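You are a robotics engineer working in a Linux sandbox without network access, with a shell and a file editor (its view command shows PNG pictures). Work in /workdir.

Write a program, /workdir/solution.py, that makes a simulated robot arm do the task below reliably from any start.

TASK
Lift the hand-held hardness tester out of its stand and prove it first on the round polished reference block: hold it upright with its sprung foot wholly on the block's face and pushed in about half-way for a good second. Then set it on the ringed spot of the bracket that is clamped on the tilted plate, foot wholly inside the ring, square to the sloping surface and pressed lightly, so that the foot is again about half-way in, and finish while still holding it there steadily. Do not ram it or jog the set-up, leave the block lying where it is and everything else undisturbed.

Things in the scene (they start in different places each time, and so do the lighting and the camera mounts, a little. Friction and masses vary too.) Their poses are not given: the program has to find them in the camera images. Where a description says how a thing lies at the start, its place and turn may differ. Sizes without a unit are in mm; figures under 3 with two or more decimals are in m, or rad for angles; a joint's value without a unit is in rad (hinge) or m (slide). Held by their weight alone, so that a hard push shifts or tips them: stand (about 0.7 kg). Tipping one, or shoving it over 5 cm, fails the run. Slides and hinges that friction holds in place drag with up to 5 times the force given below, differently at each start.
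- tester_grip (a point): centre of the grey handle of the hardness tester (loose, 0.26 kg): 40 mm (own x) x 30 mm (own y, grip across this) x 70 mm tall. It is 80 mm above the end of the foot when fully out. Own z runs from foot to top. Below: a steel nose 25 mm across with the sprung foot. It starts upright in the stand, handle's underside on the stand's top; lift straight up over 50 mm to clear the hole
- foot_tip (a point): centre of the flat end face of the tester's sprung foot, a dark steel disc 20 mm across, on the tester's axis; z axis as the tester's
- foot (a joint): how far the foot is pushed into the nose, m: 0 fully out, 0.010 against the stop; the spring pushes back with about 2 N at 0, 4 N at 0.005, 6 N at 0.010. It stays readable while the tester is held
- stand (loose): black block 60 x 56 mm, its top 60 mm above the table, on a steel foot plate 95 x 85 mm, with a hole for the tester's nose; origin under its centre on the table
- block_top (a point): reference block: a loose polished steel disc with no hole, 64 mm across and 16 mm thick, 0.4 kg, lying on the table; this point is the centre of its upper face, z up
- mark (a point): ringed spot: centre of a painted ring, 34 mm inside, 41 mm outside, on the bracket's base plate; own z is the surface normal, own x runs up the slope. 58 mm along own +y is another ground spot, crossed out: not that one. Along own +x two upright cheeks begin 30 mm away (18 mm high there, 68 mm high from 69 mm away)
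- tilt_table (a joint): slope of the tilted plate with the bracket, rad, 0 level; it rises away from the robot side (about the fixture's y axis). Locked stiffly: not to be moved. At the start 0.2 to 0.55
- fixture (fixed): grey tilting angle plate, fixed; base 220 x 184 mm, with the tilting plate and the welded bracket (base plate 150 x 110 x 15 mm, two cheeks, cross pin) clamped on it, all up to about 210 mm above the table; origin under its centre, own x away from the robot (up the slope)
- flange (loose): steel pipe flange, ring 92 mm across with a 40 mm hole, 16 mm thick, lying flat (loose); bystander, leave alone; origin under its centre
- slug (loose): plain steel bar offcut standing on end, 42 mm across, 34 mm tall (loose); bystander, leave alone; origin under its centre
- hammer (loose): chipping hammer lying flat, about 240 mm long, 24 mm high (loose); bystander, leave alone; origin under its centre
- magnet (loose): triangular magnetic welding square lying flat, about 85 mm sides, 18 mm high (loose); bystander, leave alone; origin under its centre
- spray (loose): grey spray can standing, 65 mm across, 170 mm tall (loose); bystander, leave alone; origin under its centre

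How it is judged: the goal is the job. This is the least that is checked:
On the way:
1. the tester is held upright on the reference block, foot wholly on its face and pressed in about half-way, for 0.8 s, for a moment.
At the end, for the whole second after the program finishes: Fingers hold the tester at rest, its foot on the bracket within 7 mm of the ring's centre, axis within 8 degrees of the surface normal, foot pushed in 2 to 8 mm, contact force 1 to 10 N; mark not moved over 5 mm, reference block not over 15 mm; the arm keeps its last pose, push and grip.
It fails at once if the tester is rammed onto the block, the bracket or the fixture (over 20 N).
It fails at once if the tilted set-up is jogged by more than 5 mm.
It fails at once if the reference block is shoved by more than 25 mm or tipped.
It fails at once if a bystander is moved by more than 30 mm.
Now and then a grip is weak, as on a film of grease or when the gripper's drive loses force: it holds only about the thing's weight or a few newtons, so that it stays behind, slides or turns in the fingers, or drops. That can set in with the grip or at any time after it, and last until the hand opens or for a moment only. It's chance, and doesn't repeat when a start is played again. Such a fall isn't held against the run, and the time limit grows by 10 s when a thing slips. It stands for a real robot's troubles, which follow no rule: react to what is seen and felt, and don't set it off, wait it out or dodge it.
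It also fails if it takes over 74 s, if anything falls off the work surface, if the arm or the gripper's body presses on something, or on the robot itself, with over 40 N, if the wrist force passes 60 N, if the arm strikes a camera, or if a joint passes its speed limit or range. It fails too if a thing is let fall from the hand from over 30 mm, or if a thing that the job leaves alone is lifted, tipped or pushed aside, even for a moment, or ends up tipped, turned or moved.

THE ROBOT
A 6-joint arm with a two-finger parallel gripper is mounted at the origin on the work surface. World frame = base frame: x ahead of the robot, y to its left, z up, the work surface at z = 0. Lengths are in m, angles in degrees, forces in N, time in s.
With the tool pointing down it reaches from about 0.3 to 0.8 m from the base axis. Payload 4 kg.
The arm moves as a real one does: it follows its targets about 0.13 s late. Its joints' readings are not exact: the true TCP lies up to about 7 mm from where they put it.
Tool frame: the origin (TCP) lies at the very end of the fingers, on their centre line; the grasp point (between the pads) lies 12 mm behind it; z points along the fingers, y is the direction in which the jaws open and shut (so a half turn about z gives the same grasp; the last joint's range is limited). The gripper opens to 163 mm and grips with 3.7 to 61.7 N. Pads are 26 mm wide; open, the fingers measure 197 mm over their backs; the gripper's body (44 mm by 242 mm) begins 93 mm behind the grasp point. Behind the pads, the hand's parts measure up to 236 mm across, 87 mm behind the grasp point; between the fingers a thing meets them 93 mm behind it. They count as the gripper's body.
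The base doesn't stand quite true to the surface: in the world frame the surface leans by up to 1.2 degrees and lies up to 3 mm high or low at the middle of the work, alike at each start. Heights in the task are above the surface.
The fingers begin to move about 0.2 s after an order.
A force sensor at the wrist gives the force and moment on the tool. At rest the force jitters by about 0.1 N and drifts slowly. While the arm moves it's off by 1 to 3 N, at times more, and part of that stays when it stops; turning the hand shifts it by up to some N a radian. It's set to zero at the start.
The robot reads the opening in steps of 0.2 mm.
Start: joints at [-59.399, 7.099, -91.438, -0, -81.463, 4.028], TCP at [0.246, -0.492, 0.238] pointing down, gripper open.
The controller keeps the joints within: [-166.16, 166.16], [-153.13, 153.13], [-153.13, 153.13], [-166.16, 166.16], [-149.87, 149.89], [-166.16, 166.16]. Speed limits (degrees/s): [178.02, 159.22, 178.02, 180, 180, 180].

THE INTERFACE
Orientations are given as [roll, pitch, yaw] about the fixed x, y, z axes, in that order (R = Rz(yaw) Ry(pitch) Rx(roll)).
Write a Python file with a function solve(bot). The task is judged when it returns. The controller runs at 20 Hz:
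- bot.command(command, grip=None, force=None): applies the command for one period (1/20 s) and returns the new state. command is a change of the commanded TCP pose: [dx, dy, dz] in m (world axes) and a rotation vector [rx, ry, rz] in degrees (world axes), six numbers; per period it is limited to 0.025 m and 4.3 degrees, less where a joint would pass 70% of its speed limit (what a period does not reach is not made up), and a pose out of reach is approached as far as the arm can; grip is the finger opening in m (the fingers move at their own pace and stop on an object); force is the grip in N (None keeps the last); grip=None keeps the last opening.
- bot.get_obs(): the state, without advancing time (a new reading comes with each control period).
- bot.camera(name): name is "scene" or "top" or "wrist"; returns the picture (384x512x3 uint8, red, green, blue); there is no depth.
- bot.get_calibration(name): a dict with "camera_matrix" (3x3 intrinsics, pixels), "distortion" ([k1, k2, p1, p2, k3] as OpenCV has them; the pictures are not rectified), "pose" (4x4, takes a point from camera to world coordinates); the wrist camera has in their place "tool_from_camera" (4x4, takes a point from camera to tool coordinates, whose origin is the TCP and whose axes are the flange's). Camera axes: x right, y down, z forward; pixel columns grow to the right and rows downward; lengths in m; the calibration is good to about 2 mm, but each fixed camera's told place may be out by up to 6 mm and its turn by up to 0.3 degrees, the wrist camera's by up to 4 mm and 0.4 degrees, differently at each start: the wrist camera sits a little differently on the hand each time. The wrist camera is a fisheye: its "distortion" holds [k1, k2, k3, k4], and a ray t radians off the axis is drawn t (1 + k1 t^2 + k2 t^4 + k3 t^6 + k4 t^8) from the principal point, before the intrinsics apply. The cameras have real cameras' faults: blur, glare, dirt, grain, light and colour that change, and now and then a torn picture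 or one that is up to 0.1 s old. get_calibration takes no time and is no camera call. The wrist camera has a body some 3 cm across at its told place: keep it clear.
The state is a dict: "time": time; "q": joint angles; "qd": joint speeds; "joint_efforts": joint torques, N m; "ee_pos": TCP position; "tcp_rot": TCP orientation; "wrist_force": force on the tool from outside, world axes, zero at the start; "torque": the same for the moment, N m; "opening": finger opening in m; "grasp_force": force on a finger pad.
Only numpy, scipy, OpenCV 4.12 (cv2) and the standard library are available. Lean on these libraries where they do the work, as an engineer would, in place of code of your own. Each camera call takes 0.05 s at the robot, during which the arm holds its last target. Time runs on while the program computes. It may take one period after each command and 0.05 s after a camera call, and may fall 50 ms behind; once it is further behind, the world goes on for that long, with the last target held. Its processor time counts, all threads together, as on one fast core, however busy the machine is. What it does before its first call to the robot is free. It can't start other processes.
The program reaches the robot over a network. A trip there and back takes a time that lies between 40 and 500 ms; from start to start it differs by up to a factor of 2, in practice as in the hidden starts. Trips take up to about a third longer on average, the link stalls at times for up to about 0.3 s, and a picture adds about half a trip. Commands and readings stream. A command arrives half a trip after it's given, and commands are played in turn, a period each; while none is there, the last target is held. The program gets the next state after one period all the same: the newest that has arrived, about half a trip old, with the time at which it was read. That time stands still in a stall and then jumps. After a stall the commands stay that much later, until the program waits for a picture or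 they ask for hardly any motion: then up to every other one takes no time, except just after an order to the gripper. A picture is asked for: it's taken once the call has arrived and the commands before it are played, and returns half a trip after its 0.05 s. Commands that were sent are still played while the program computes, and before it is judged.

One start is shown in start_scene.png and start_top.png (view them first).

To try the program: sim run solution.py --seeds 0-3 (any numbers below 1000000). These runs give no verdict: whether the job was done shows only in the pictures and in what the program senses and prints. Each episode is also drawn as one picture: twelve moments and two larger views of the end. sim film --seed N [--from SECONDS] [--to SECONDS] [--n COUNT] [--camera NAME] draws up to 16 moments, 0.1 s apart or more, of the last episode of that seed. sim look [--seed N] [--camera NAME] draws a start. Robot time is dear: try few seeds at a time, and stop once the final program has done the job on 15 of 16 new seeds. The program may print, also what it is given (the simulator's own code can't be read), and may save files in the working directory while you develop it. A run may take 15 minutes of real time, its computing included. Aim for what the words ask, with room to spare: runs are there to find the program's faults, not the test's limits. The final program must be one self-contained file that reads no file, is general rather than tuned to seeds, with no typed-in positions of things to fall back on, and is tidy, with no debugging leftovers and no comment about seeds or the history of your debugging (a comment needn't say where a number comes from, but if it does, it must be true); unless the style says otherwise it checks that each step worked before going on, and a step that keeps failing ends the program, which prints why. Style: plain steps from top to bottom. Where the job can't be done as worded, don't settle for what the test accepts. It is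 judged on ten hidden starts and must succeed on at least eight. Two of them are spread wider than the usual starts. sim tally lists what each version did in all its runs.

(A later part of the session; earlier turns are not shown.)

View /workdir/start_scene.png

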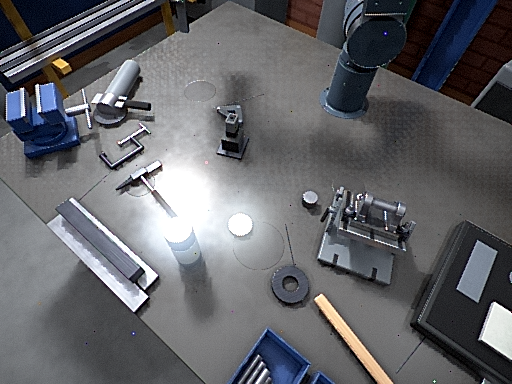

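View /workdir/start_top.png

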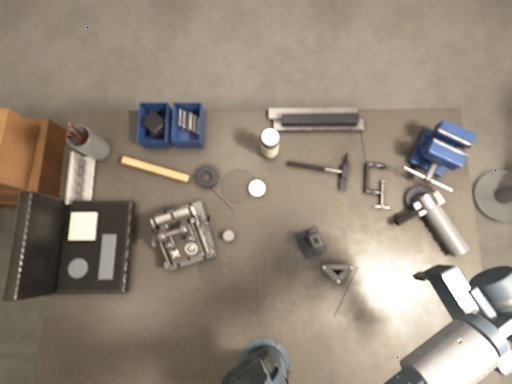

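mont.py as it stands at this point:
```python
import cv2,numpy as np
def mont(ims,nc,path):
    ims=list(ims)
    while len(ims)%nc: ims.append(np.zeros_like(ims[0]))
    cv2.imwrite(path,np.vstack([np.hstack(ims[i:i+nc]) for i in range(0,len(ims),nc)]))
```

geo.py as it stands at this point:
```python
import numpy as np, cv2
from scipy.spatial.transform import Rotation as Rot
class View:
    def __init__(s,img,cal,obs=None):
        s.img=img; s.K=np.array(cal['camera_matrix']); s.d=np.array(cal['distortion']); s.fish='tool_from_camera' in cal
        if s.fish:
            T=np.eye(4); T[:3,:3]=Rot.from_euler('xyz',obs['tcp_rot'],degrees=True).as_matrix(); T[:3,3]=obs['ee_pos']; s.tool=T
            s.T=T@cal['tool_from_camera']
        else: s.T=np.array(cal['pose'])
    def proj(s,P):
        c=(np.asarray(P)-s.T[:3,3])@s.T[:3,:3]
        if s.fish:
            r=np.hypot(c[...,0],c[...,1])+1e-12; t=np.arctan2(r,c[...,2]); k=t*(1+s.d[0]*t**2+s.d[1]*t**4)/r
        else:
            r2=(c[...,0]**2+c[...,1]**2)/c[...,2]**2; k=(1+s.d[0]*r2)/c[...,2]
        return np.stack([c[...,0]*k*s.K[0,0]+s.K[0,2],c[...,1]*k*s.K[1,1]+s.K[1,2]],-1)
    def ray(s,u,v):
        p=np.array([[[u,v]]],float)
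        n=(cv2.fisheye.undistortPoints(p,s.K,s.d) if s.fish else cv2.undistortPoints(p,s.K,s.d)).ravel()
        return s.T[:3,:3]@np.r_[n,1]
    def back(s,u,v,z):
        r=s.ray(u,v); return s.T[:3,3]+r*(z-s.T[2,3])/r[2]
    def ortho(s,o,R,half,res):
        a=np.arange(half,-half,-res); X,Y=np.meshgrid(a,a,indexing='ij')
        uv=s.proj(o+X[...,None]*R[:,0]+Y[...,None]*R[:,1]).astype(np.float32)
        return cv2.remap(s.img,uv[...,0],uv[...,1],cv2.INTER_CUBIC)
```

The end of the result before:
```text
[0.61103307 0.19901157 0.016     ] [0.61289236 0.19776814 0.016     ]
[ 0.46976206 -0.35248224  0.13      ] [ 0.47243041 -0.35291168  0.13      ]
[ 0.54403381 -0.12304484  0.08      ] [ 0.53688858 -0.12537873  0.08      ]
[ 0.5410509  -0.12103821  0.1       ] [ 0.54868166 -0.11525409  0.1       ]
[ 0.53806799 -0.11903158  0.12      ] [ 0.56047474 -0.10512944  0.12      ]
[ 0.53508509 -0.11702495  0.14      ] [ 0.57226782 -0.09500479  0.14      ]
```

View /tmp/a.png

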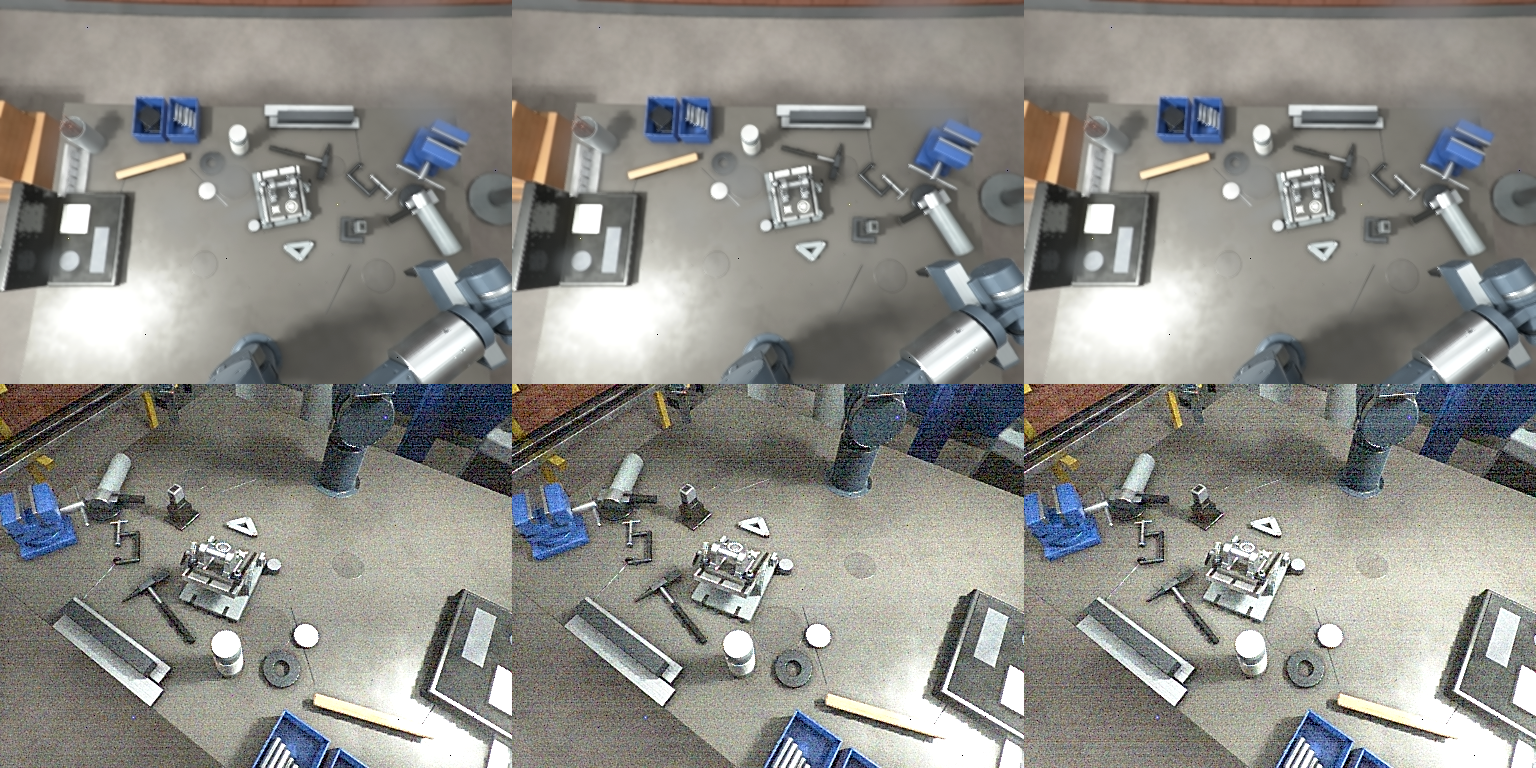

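```bash
cd /workdir; cat > probe1.py <<'E'
import numpy as np, pickle
from scipy.spatial.transform import Rotation as Rot
def down(yaw,tilt=0): return Rot.from_euler('xyz',[180,-tilt,yaw],degrees=True)
def solve(bot):
    d={'cal':{n:bot.get_calibration(n) for n in('scene','top','wrist')},'pics':[],'log':[]}
    o=bot.get_obs(); S={'p':o['ee_pos'].copy(),'R':Rot.from_euler('xyz',o['tcp_rot'],degrees=True),'tag':''}
    def step(p,R,**k):
        o=bot.command(np.r_[p-S['p'],(R*S['R'].inv()).as_rotvec(degrees=True)],**k); S['p']=p; S['R']=R
        d['log'].append((S['tag'],p.copy(),o)); return o
    def wait(n,**k):
        for _ in range(n): step(S['p'],S['R'],**k)
    def move(p,R=None,v=.3):
        p=np.array(p,float); p0=S['p']; R0=S['R']; R=R0 if R is None else R; w=(R*R0.inv()).as_rotvec()
        n=int(max(np.linalg.norm(p-p0)/v,np.degrees(np.linalg.norm(w))/70,.3)*1.57*20)+1
        for i in range(1,n+1):
            s=.5-.5*np.cos(np.pi*i/n); step(p0+s*(p-p0),Rot.from_rotvec(w*s)*R0)
    def snap(tag):
        wait(6); im=bot.camera('wrist'); o=bot.get_obs(); d['pics'].append((tag,im,o)); print(tag,o['time'],np.round((o['ee_pos']-S['p'])*1e3,1),o['wrist_force'].round(2),o['q'].round())
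    for y in(-.25,0,.25):
        move([.42,y,.27],down(0)); snap('survey')
    move([.56,.2,.1]); snap('block')
    move([.5,.2,.25])
    m=np.array([.543,-.121,.09])
    move([.45,-.14,.24],down(11,20)); 
    for off in([-.064,0,-.11],[-.02,.07,-.11],[-.02,-.11,-.11],[-.1,0,-.09],[-.064,0,-.04]):
        move(m+down(11,20).apply(off),down(11,20)); snap('mark')
    move([.45,-.14,.24]); 
    t=np.array([.471,-.3525,.095])
    for off in([-.12,0,.08],[-.064,0,.07],[0,0,.07],[0,0,-.012]):
        move(t+off,down(0)); snap('tester')
    S['tag']='close'; wait(40,grip=0,force=40); snap('held')
    S['tag']='lift'; move(t+[0,0,.08],v=.08); snap('held')
    move([.4,-.35,.33]); move([.4,.0,.33]); move([.612,.198,.33]); move([.612,.198,.105],v=.2); snap('held')
    S['tag']='pre';wait(10)
    f=[]
    S['tag']='press'
    for i in range(140):
        o=step(S['p']+[0,0,-.0003],S['R']); f.append(o['wrist_force'][2])
        if i>15 and f[-1]-np.median(f[5:15])>6.5: break
    S['tag']='hold';wait(15); snap('held')
    S['tag']='back'
    for i in range(17): step(S['p']+[0,0,.0003],S['R'])
    S['tag']='hold';wait(15)
    S['tag']='back'
    for i in range(35): step(S['p']+[0,0,.0003],S['R'])
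    S['tag']='hold';wait(15)
    pickle.dump(d,open('data/p1.pkl','wb'))
E
sim run probe1.py --seeds 0; python3 -c "
from mont import *; import pickle
d=pickle.load(open('data/p1.pkl','rb'))
mont([p[1][...,::-1] for p in d['pics'][:16]],4,'/tmp/a.png')"; python3 -c "import matplotlib; print(1)"
```

View /tmp/a.png

```text
seed 0: ran (47.89 s)
  peaks (forces smoothed over 0.04 s; joint_speed as a share of its limit): {'wrist_N': 5.2, 'joint_speed': 0.31}
  printed:
    survey 2.1083 [-0.3 -0.2  0.1] [-0.55  0.03 -0.27] [-26.  -3. -98.   0. -85. -26.]
    survey 4.0 [ 0.1 -0.   0.9] [-0.8  -0.14 -0.33] [   5.  -15. -108.    0.  -86.    5.]
    survey 5.8667 [-0.4 -0.6 -0.3] [-0.55 -0.38 -0.12] [ 35.  -3. -98.   0. -85.  35.]
    block 7.5833 [-0.4 -0.  -0. ] [-0.24 -0.11 -0.27] [ 23.  20. -93.   0. -67.  23.]
    mark 11.2833 [-0.7  0.3 -0.8] [-0.93 -0.34 -0.39] [ -20.  -20. -125.   12.  -58.  -36.]
    mark 12.3083 [ 0.6 -0.6  2.2] [-0.79 -0.   -0.17] [ -25.   -7. -112.   14.  -59.  -42.]
    mark 13.7917 [-0.5 -0.2  0.1] [-0.75 -0.55 -0.14] [  -1.  -23. -126.    5.  -57.  -14.]
    mark 15.0583 [0.3 0.4 0.3] [-0.56  0.06 -0.09] [ -22.  -22. -130.   13.  -56.  -40.]
    mark 16.075 [-0.4 -0.2  0.5] [-0.49 -0.16  0.03] [ -18.  -11. -126.   13.  -48.  -37.]
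    tester 18.7 [-0.3  0.2 -0.2] [-0.36 -0.13  0.03] [ -41.    1. -105.    0.  -74.  -41.]
    tester 19.7417 [-0.  -0.3  0.7] [-0.75  0.02  0.22] [-37.   8. -99.   0. -73. -37.]
    tester 20.7667 [ 0.2 -0.1  0.6] [-0.6   0.01 -0.12] [-33.  15. -90.  -0. -74. -33.]
    tester 21.7833 [-0.1  0.1 -0. ] [-0.32  0.25 -0.17] [-33.  20. -95.  -0. -65. -33.]
    held 24.5 [ 0.5 -0.3  0.5] [-0.66  0.02 -2.23] [-33.  20. -95.  -0. -65. -33.]
    held 26.9 [-0.1 -0.   0.1] [-0.86 -0.39 -2.48] [-33.  15. -90.   0. -75. -33.]
    held 33.5833 [0.2 0.1 0.7] [-0.7   0.05 -2.13] [ 21.  27. -83.  -0. -70.  21.]
    held 42.3417 [-0.1 -0.   0.2] [-0.53 -1.    4.01] [ 21.  29. -85.  -0. -66.  21.]
seed 0 drawn, picture: /workdir/pics/film_3_0.png
1 run
Traceback (most recent call last):
  File "<string>", line 1, in <module>
    import matplotlib; print(1)
    ^^^^^^^^^^^^^^^^^
ModuleNotFoundError: No module named 'matplotlib'
```

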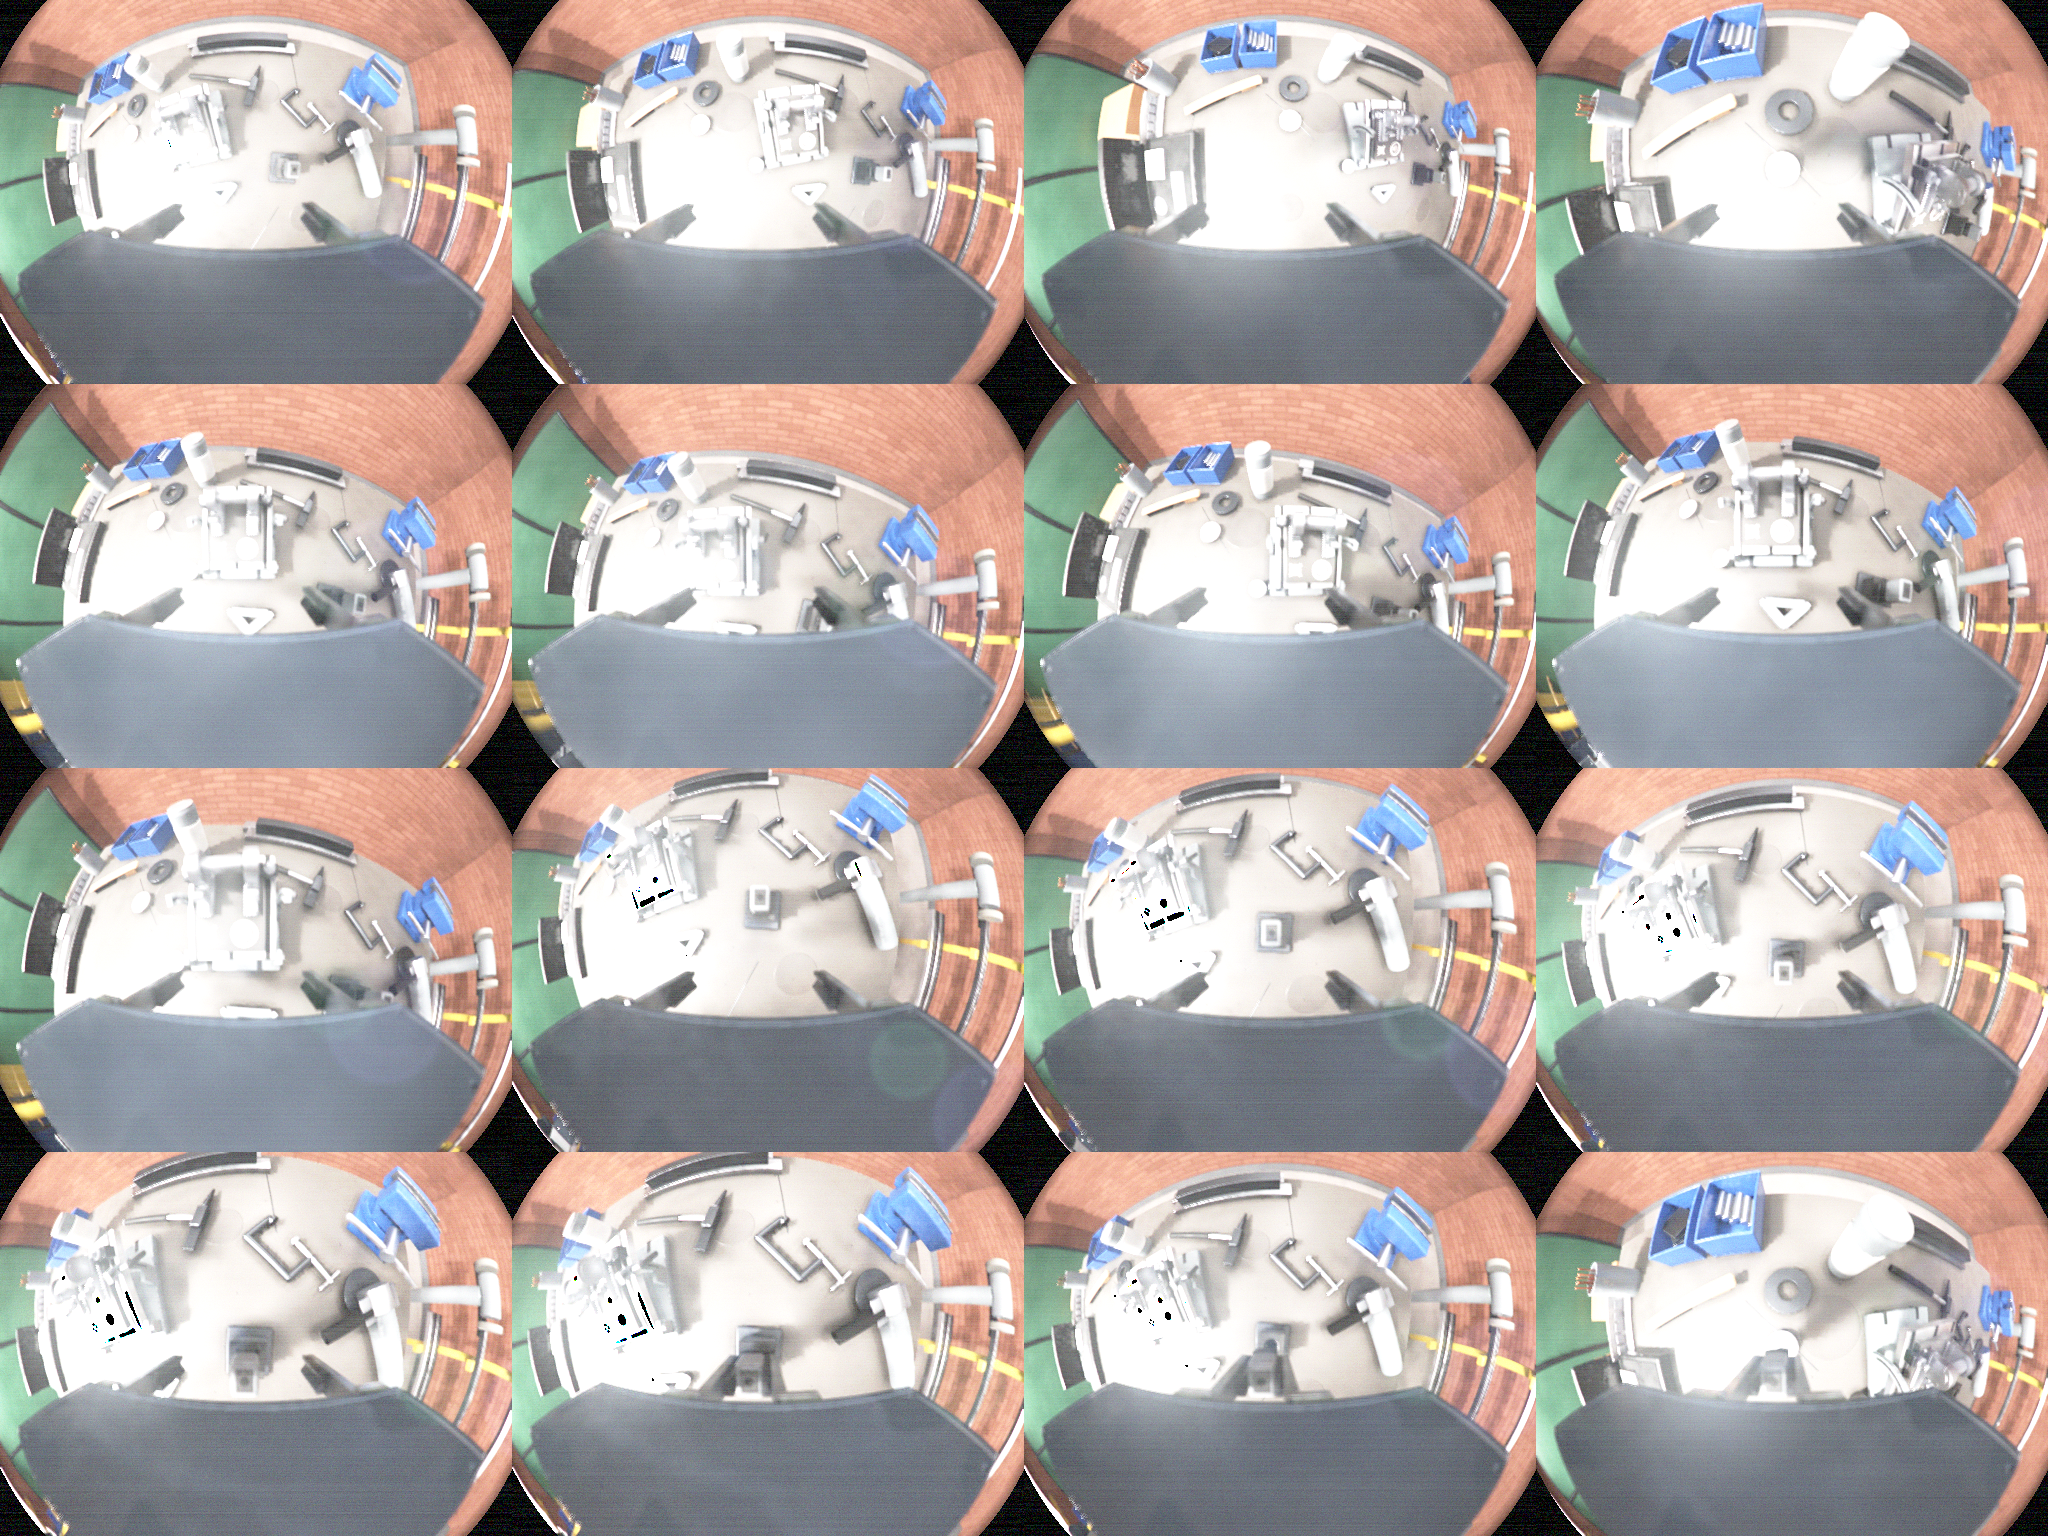

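```bash
cd /workdir; cat >> mont.py <<'E'
def plot(series,path=None,W=1400,H=400,lo=None,hi=None):
    im=np.full((H,W,3),255,np.uint8); xs=np.concatenate([s[0] for s in series]); ys=np.concatenate([s[1] for s in series])
    lo=ys.min() if lo is None else lo; hi=ys.max() if hi is None else hi
    fx=lambda x:(x-xs.min())/np.ptp(xs)*(W-40)+35; fy=lambda y:H-15-(y-lo)/(hi-lo)*(H-25)
    for y in range(int(np.ceil(lo)),int(hi)+1,max(1,int((hi-lo)/15))):
        cv2.line(im,(30,int(fy(y))),(W,int(fy(y))),(220,220,220)); cv2.putText(im,str(y),(0,int(fy(y))+4),0,.4,(0,0,0))
    for x in range(int(np.ceil(xs.min())),int(xs.max())+1,max(1,int(np.ptp(xs)/25))):
        cv2.line(im,(int(fx(x)),0),(int(fx(x)),H),(220,220,220)); cv2.putText(im,str(x),(int(fx(x)),H-2),0,.4,(0,0,0))
    for s,c in zip(series,[(0,0,255),(0,160,0),(255,0,0),(0,0,0),(200,0,200)]):
        cv2.polylines(im,[np.c_[fx(np.array(s[0])),fy(np.array(s[1]))].astype(np.int32)],False,c,1,cv2.LINE_AA)
    if path: cv2.imwrite(path,im)
    return im
def gam(im,g=3): return ((im/255.)**g*255).astype(np.uint8)
E
python3 -c "
from mont import *; import pickle
d=pickle.load(open('data/p1.pkl','rb'))
C={1:(280,125),2:(355,135),3:(390,190),4:(240,150),5:(210,165),6:(280,165),7:(240,135),8:(235,145),9:(250,135),10:(250,165),13:(245,210),15:(245,210)}
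mont([cv2.resize(gam(d['pics'][i][1],3 if i<9 else 1)[y-h:y+h,x-h:x+h,::-1],(512,512),interpolation=cv2.INTER_CUBIC) for i,(x,y) in C.items() for h in [64 if i<9 else 42]],4,'/tmp/a.png')
L=d['log']; t=np.array([l[2]['time'] for l in L]); F=np.array([l[2]['wrist_force'] for l in L]); z=np.array([l[2]['ee_pos'][2] for l in L])
k=t>33
mont([plot([(t,F[:,i]) for i in range(3)]),plot([(t[k],F[k,i]) for i in range(3)]),plot([(z[k]*1e3,F[k,i]) for i in range(3)])],1,'/tmp/b.png')
print([(round(l[2]['time'],2),round(l[2]['opening'],4),round(l[2]['grasp_force'],1)) for l in L if l[0]=='close'])
for p in d['pics'][12:]:print(p[2]['torque'])
"
```

View /tmp/a.png

View /tmp/b.png

View /workdir/pics/film_3_0.png

```text
[(21.84, 0.1633, 0.0), (21.89, 0.1633, 0.0), (21.94, 0.1633, 0.0), (21.99, 0.1633, 0.0), (22.02, 0.1633, 0.0), (22.09, 0.1633, 0.0), (22.14, 0.1602, 0.0), (22.15, 0.1591, 0.0), (22.15, 0.1591, 0.0), (22.15, 0.1591, 0.0), (22.15, 0.1591, 0.0), (22.38, 0.116, 0.0), (22.44, 0.1046, 0.0), (22.49, 0.0947, 0.0), (22.52, 0.0881, 0.0), (22.59, 0.0751, 0.0), (22.64, 0.0652, 0.0), (22.69, 0.0554, 0.0), (22.73, 0.0471, 0.0), (22.78, 0.0373, 3.0), (22.83, 0.03, 39.4), (22.88, 0.03, 39.4), (22.94, 0.03, 39.4), (22.98, 0.03, 39.4), (23.03, 0.0299, 40.0), (23.08, 0.0299, 40.0), (23.12, 0.0299, 40.0), (23.18, 0.0299, 40.0), (23.24, 0.0299, 40.0), (23.29, 0.0299, 40.0), (23.34, 0.0299, 40.0), (23.38, 0.0299, 40.0), (23.44, 0.0299, 40.0), (23.48, 0.0299, 40.0), (23.53, 0.0299, 40.0), (23.59, 0.0299, 40.0), (23.64, 0.0299, 40.0), (23.68, 0.0299, 40.0), (23.73, 0.0299, 40.0), (23.78, 0.0299, 40.0), (23.81, 0.0299, 40.0), (23.89, 0.0299, 40.0), (23.94, 0.0299, 40.0), (23.98, 0.0299, 40.0), (24.03, 0.0299, 40.0), (24.06, 0.0299, 40.0)]
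[ 0.0013772   0.01729988 -0.01431821]
[0.00722509 0.03280185 0.00829356]
[0.00153452 0.04390441 0.00662965]
[-0.00538942  0.03822413  0.03064667]
[-0.26551429  0.02984631  0.01190944]
```

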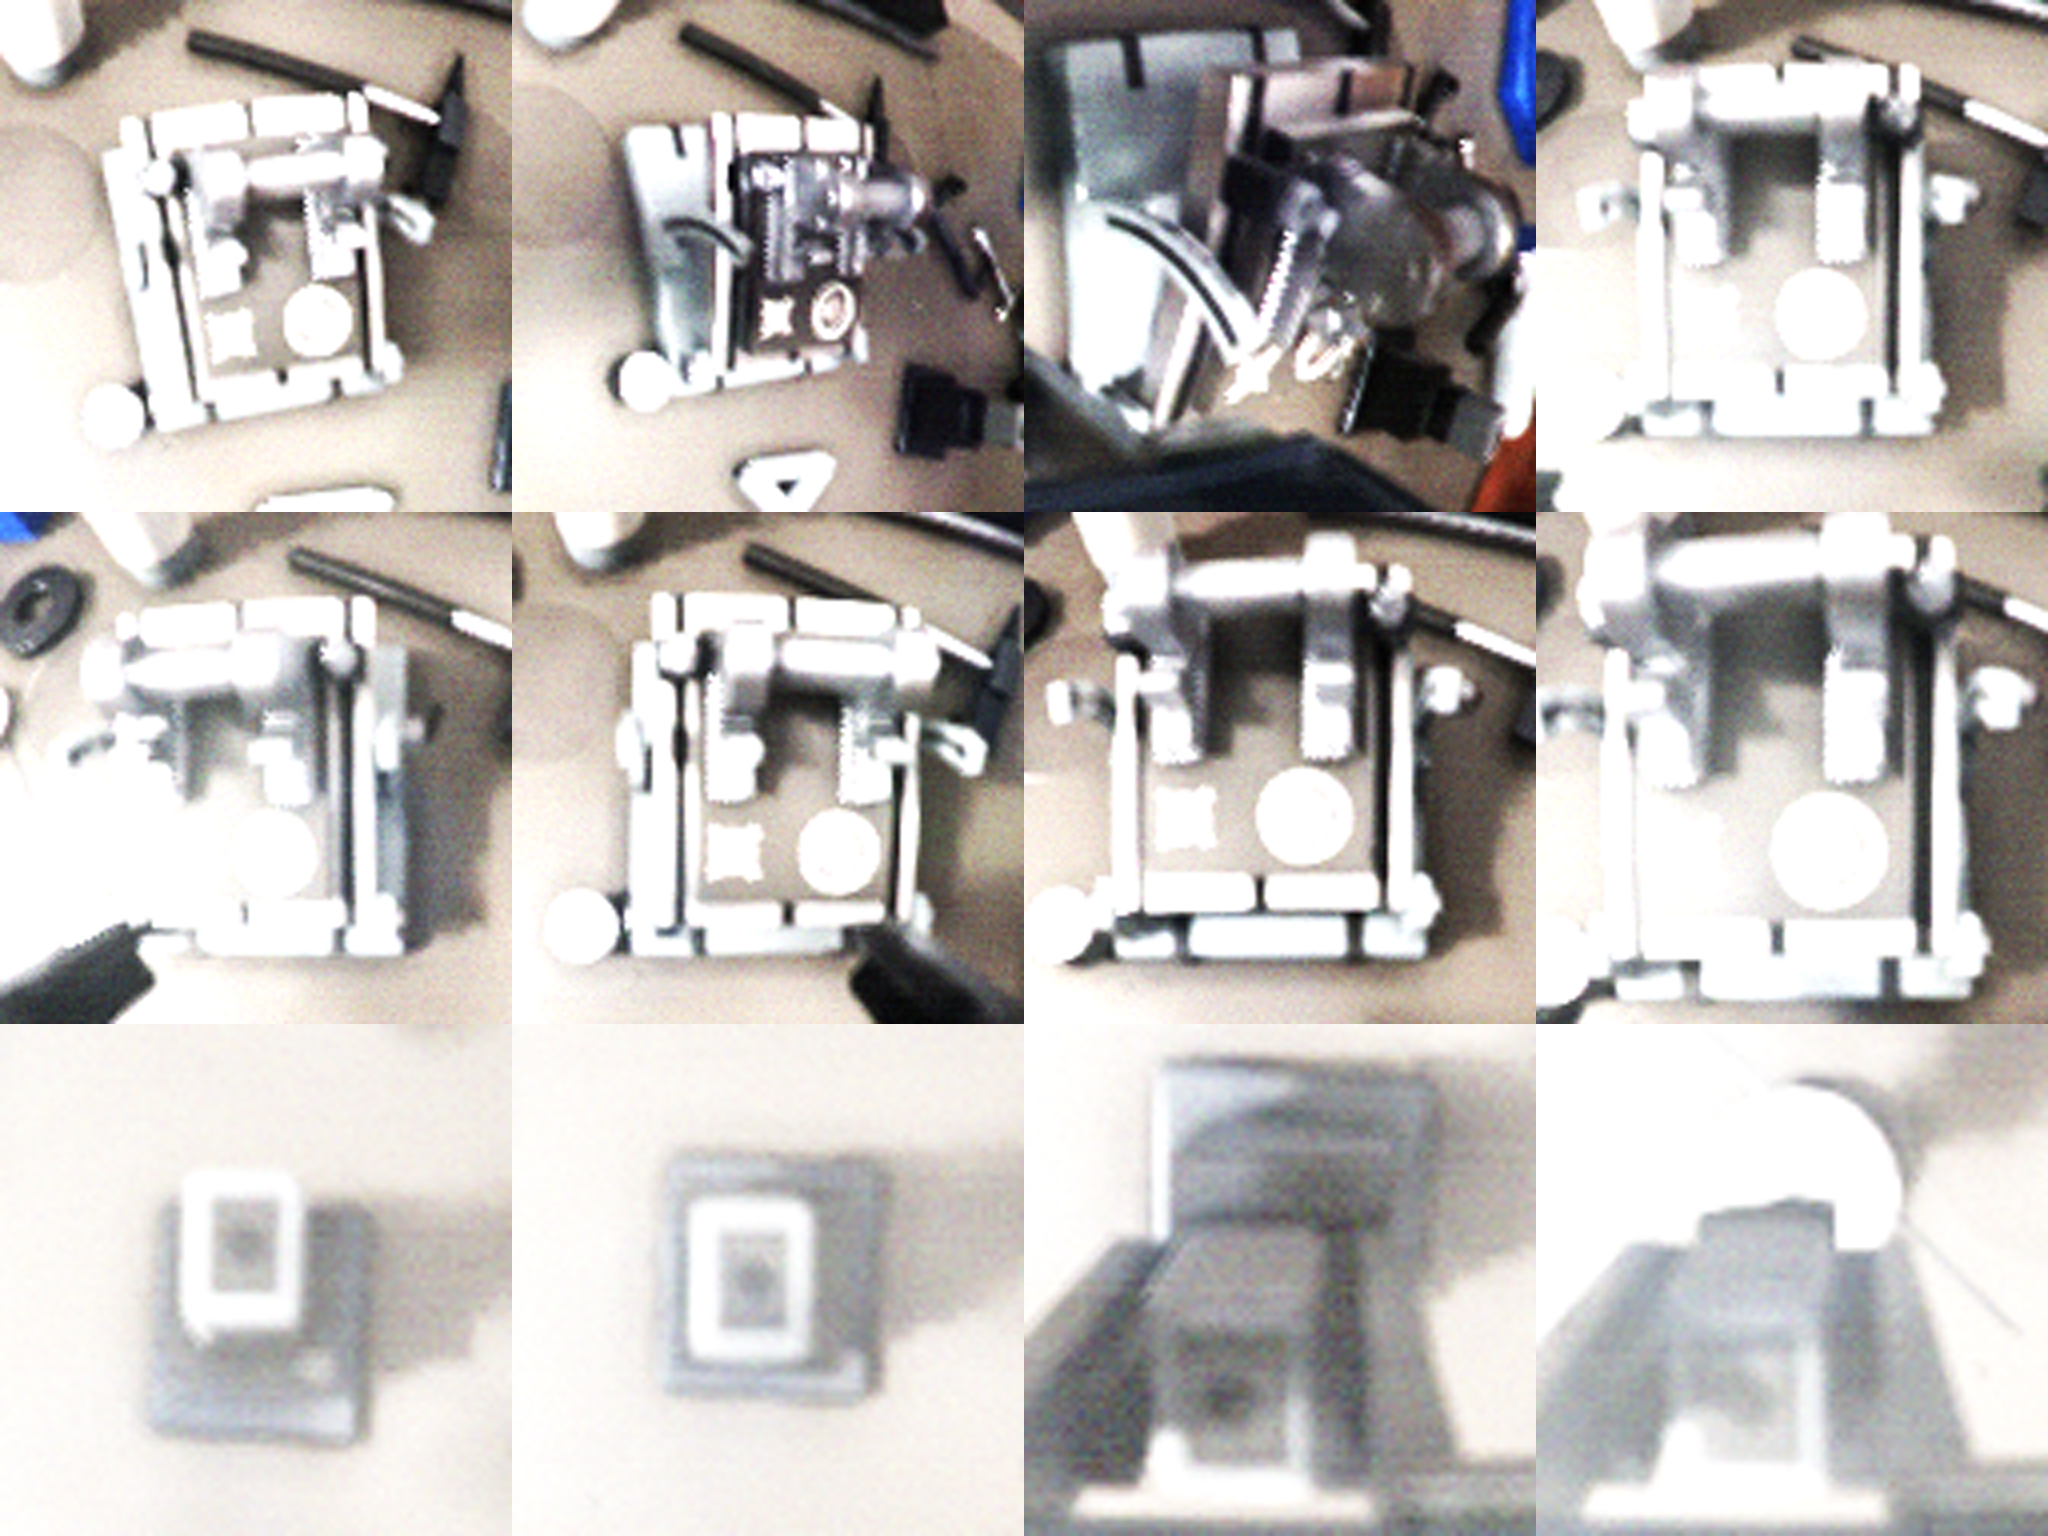

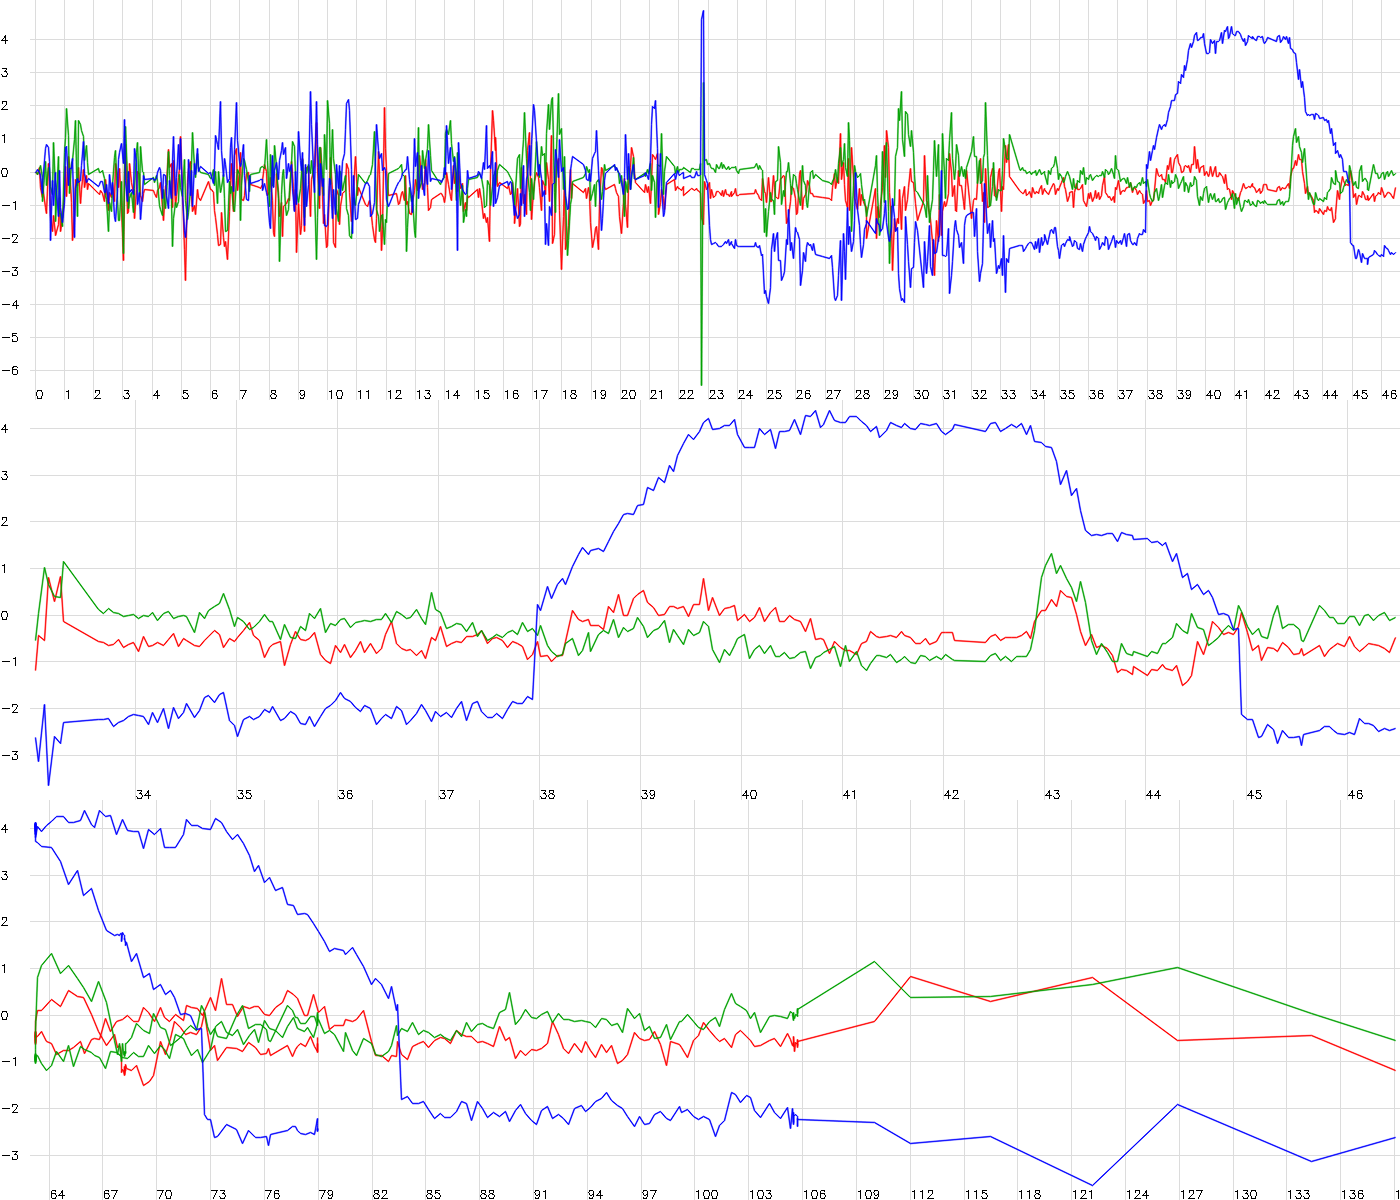

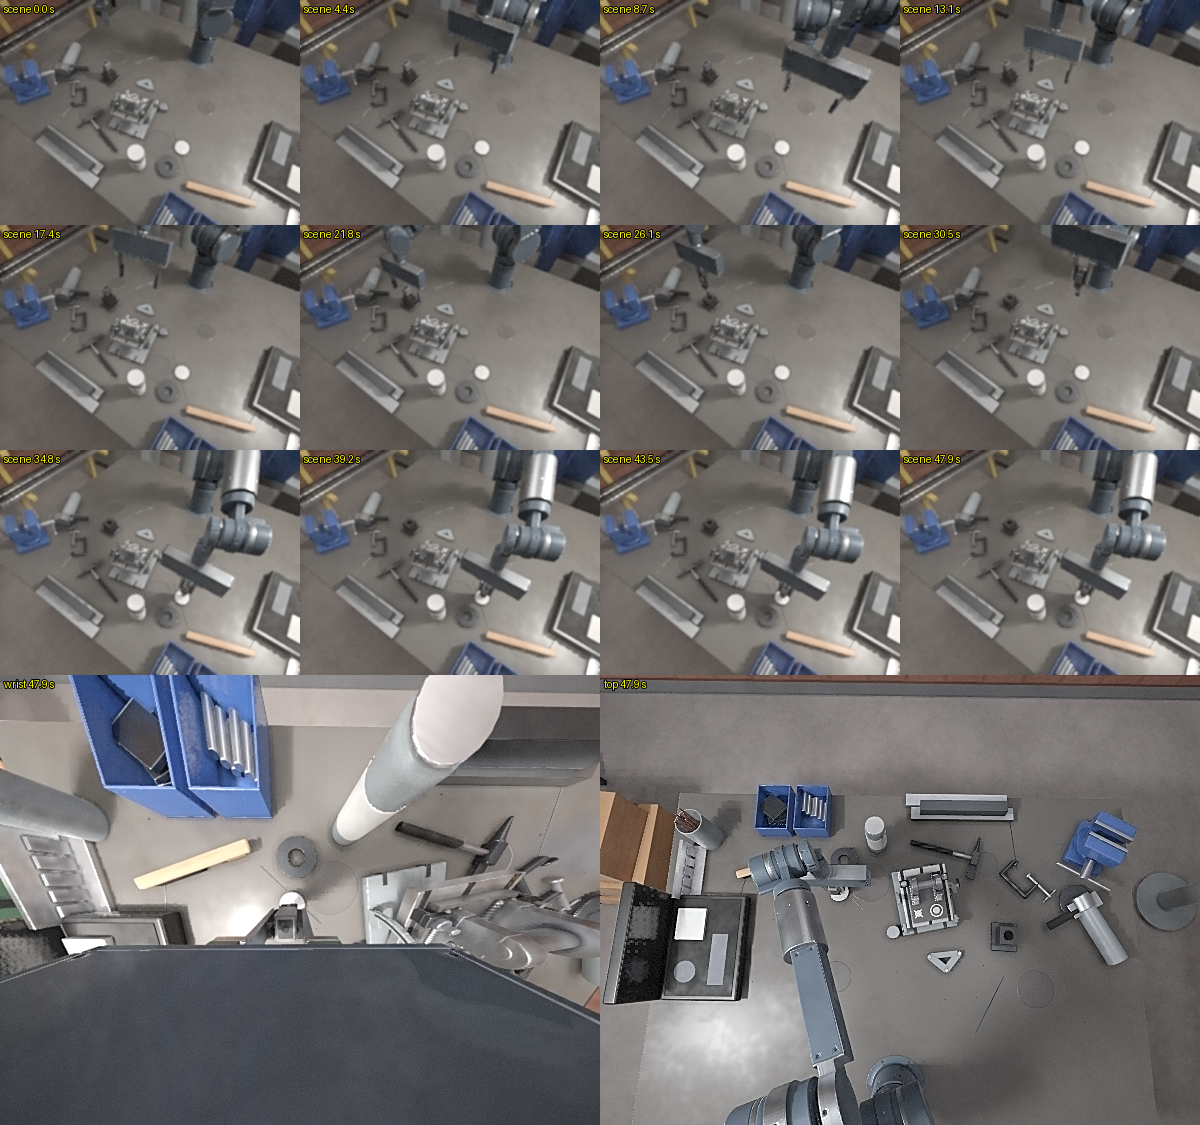

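```bash
cd /workdir; cat > tri.py <<'E'
from geo import *; from mont import *; import pickle
from scipy.optimize import least_squares
d=pickle.load(open('data/p1.pkl','rb')); V=[View(p[1],d['cal']['wrist'],p[2]) for p in d['pics']]
print([round(l[2]['grasp_force']) for l in d['log'] if l[0]=='press'][::10])
C={1:(280,125),2:(355,135),3:(390,190),4:(240,150),5:(210,165),6:(280,165),7:(240,135),8:(235,145)}
def px(i,x,y): return np.array([(x%512+.5)/4-.5+C[i][0]-64,(y%512+.5)/4-.5+C[i][1]-64])
def tri(o):
    r=least_squares(lambda p:np.concatenate([V[i].proj(p)-px(i,*u) for i,u in o.items()]),[.55,-.1,.1]); print(r.x.round(4),np.abs(r.fun).max().round(2)); return r.x
ring=tri({1:(318,319),2:(833,311),4:(1821,313),5:(274,853),6:(839,851),7:(1305,816),8:(1829,851)})
cross=tri({1:(231,335),2:(776,319),6:(734,851),7:(1185,819)})
near=tri({1:(281,371),4:(1780,367),5:(243,902),6:(789,903),7:(1260,875),8:(1777,920)})
far=tri({1:(248,101),2:(803,114),4:(1781,65),5:(238,601),6:(792,597)})
print(np.linalg.norm(cross-ring)); e=far-near; print(np.linalg.norm(e),np.degrees(np.arctan2(e[1],e[0])),np.degrees(np.arcsin(e[2]/np.linalg.norm(e))))
R=Rot.from_euler('xyz',[0,-np.arcsin(e[2]/np.linalg.norm(e)),np.arctan2(e[1],e[0])]).as_matrix()
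for p in(cross,near,far):print((p-ring)@R)
E
python3 tri.py
cat > probe2.py <<'E'
import numpy as np, pickle
from scipy.spatial.transform import Rotation as Rot
def down(yaw,tilt=0): return Rot.from_euler('xyz',[180,-tilt,yaw],degrees=True)
def solve(bot):
    d={'cal':{n:bot.get_calibration(n) for n in('scene','top','wrist')},'pics':[]}
    o=bot.get_obs(); S={'p':o['ee_pos'].copy(),'R':Rot.from_euler('xyz',o['tcp_rot'],degrees=True)}
    def step(p,R,**k):
        o=bot.command(np.r_[p-S['p'],(R*S['R'].inv()).as_rotvec(degrees=True)],**k); S['p']=p; S['R']=R
    def move(p,R=None,v=.45):
        p=np.array(p,float); p0=S['p']; R0=S['R']; R=R0 if R is None else R; w=(R*R0.inv()).as_rotvec()
        n=int(max(np.linalg.norm(p-p0)/v,np.degrees(np.linalg.norm(w))/80,.3)*1.57*20)+1
        for i in range(1,n+1):
            s=.5-.5*np.cos(np.pi*i/n); step(p0+s*(p-p0),Rot.from_rotvec(w*s)*R0)
    def snap(n): im=bot.camera(n); d['pics'].append((n,im,bot.get_obs()))
    for n in('top','top','scene','scene'): snap(n)
    for y in(-.25,0,.25):
        move([.42,y,.26],down(0))
        for _ in range(4): step(S['p'],S['R'])
        snap('wrist')
    import glob
    pickle.dump(d,open('data/s_%02d.pkl'%len(glob.glob('data/s_*'))+'_%d'%int(abs(d['cal']['top']['pose'][0,3])*1e7),'wb'))
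E
for s in 2 6 9 11 18 21; do sim run probe2.py --seeds $s | head -2; done; python3 -c "
from mont import *; import pickle,glob
ims=[]
for f in sorted(glob.glob('data/s_*')):
  d=pickle.load(open(f,'rb')); ims+=[p[1][40:300,:,::-1] for p in d['pics'][3:]]
mont(ims,4,'/tmp/a.png')"
```

View /tmp/a.png

```text
[40, 40, 40, 40, 40, 40, 40, 40, 40, 40, 40, 40, 40, 40]
[ 0.5374 -0.1238  0.081 ] 0.63
[ 0.5252 -0.0666  0.0813] 0.58
[ 0.5083 -0.1052  0.0623] 1.52
[ 0.6707 -0.0735  0.107 ] 0.85
0.05849801507752945
0.17141219361220628 11.038254907022061 15.12996411983016
[-0.00092422  0.05848813  0.0005502 ]
[-0.02899725  0.02383244 -0.01153673]
[ 0.14241494  0.02383244 -0.01153673]
seed 2: ran (6.24 s)
  peaks (forces smoothed over 0.04 s; joint_speed as a share of its limit): {'wrist_N': 1.49, 'joint_speed': 0.31}
seed 6: ran (6.09 s)
  peaks (forces smoothed over 0.04 s; joint_speed as a share of its limit): {'wrist_N': 2.35, 'joint_speed': 0.31}
seed 9: ran (6.05 s)
  peaks (forces smoothed over 0.04 s; joint_speed as a share of its limit): {'wrist_N': 1.49, 'joint_speed': 0.31}
seed 11: ran (6.2 s)
  peaks (forces smoothed over 0.04 s; joint_speed as a share of its limit): {'wrist_N': 2.19, 'joint_speed': 0.31}
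seed 18: ran (6.31 s)
  peaks (forces smoothed over 0.04 s; joint_speed as a share of its limit): {'wrist_N': 1.48, 'joint_speed': 0.31}
seed 21: ran (6.25 s)
  peaks (forces smoothed over 0.04 s; joint_speed as a share of its limit): {'wrist_N': 1.49, 'joint_speed': 0.31}
```

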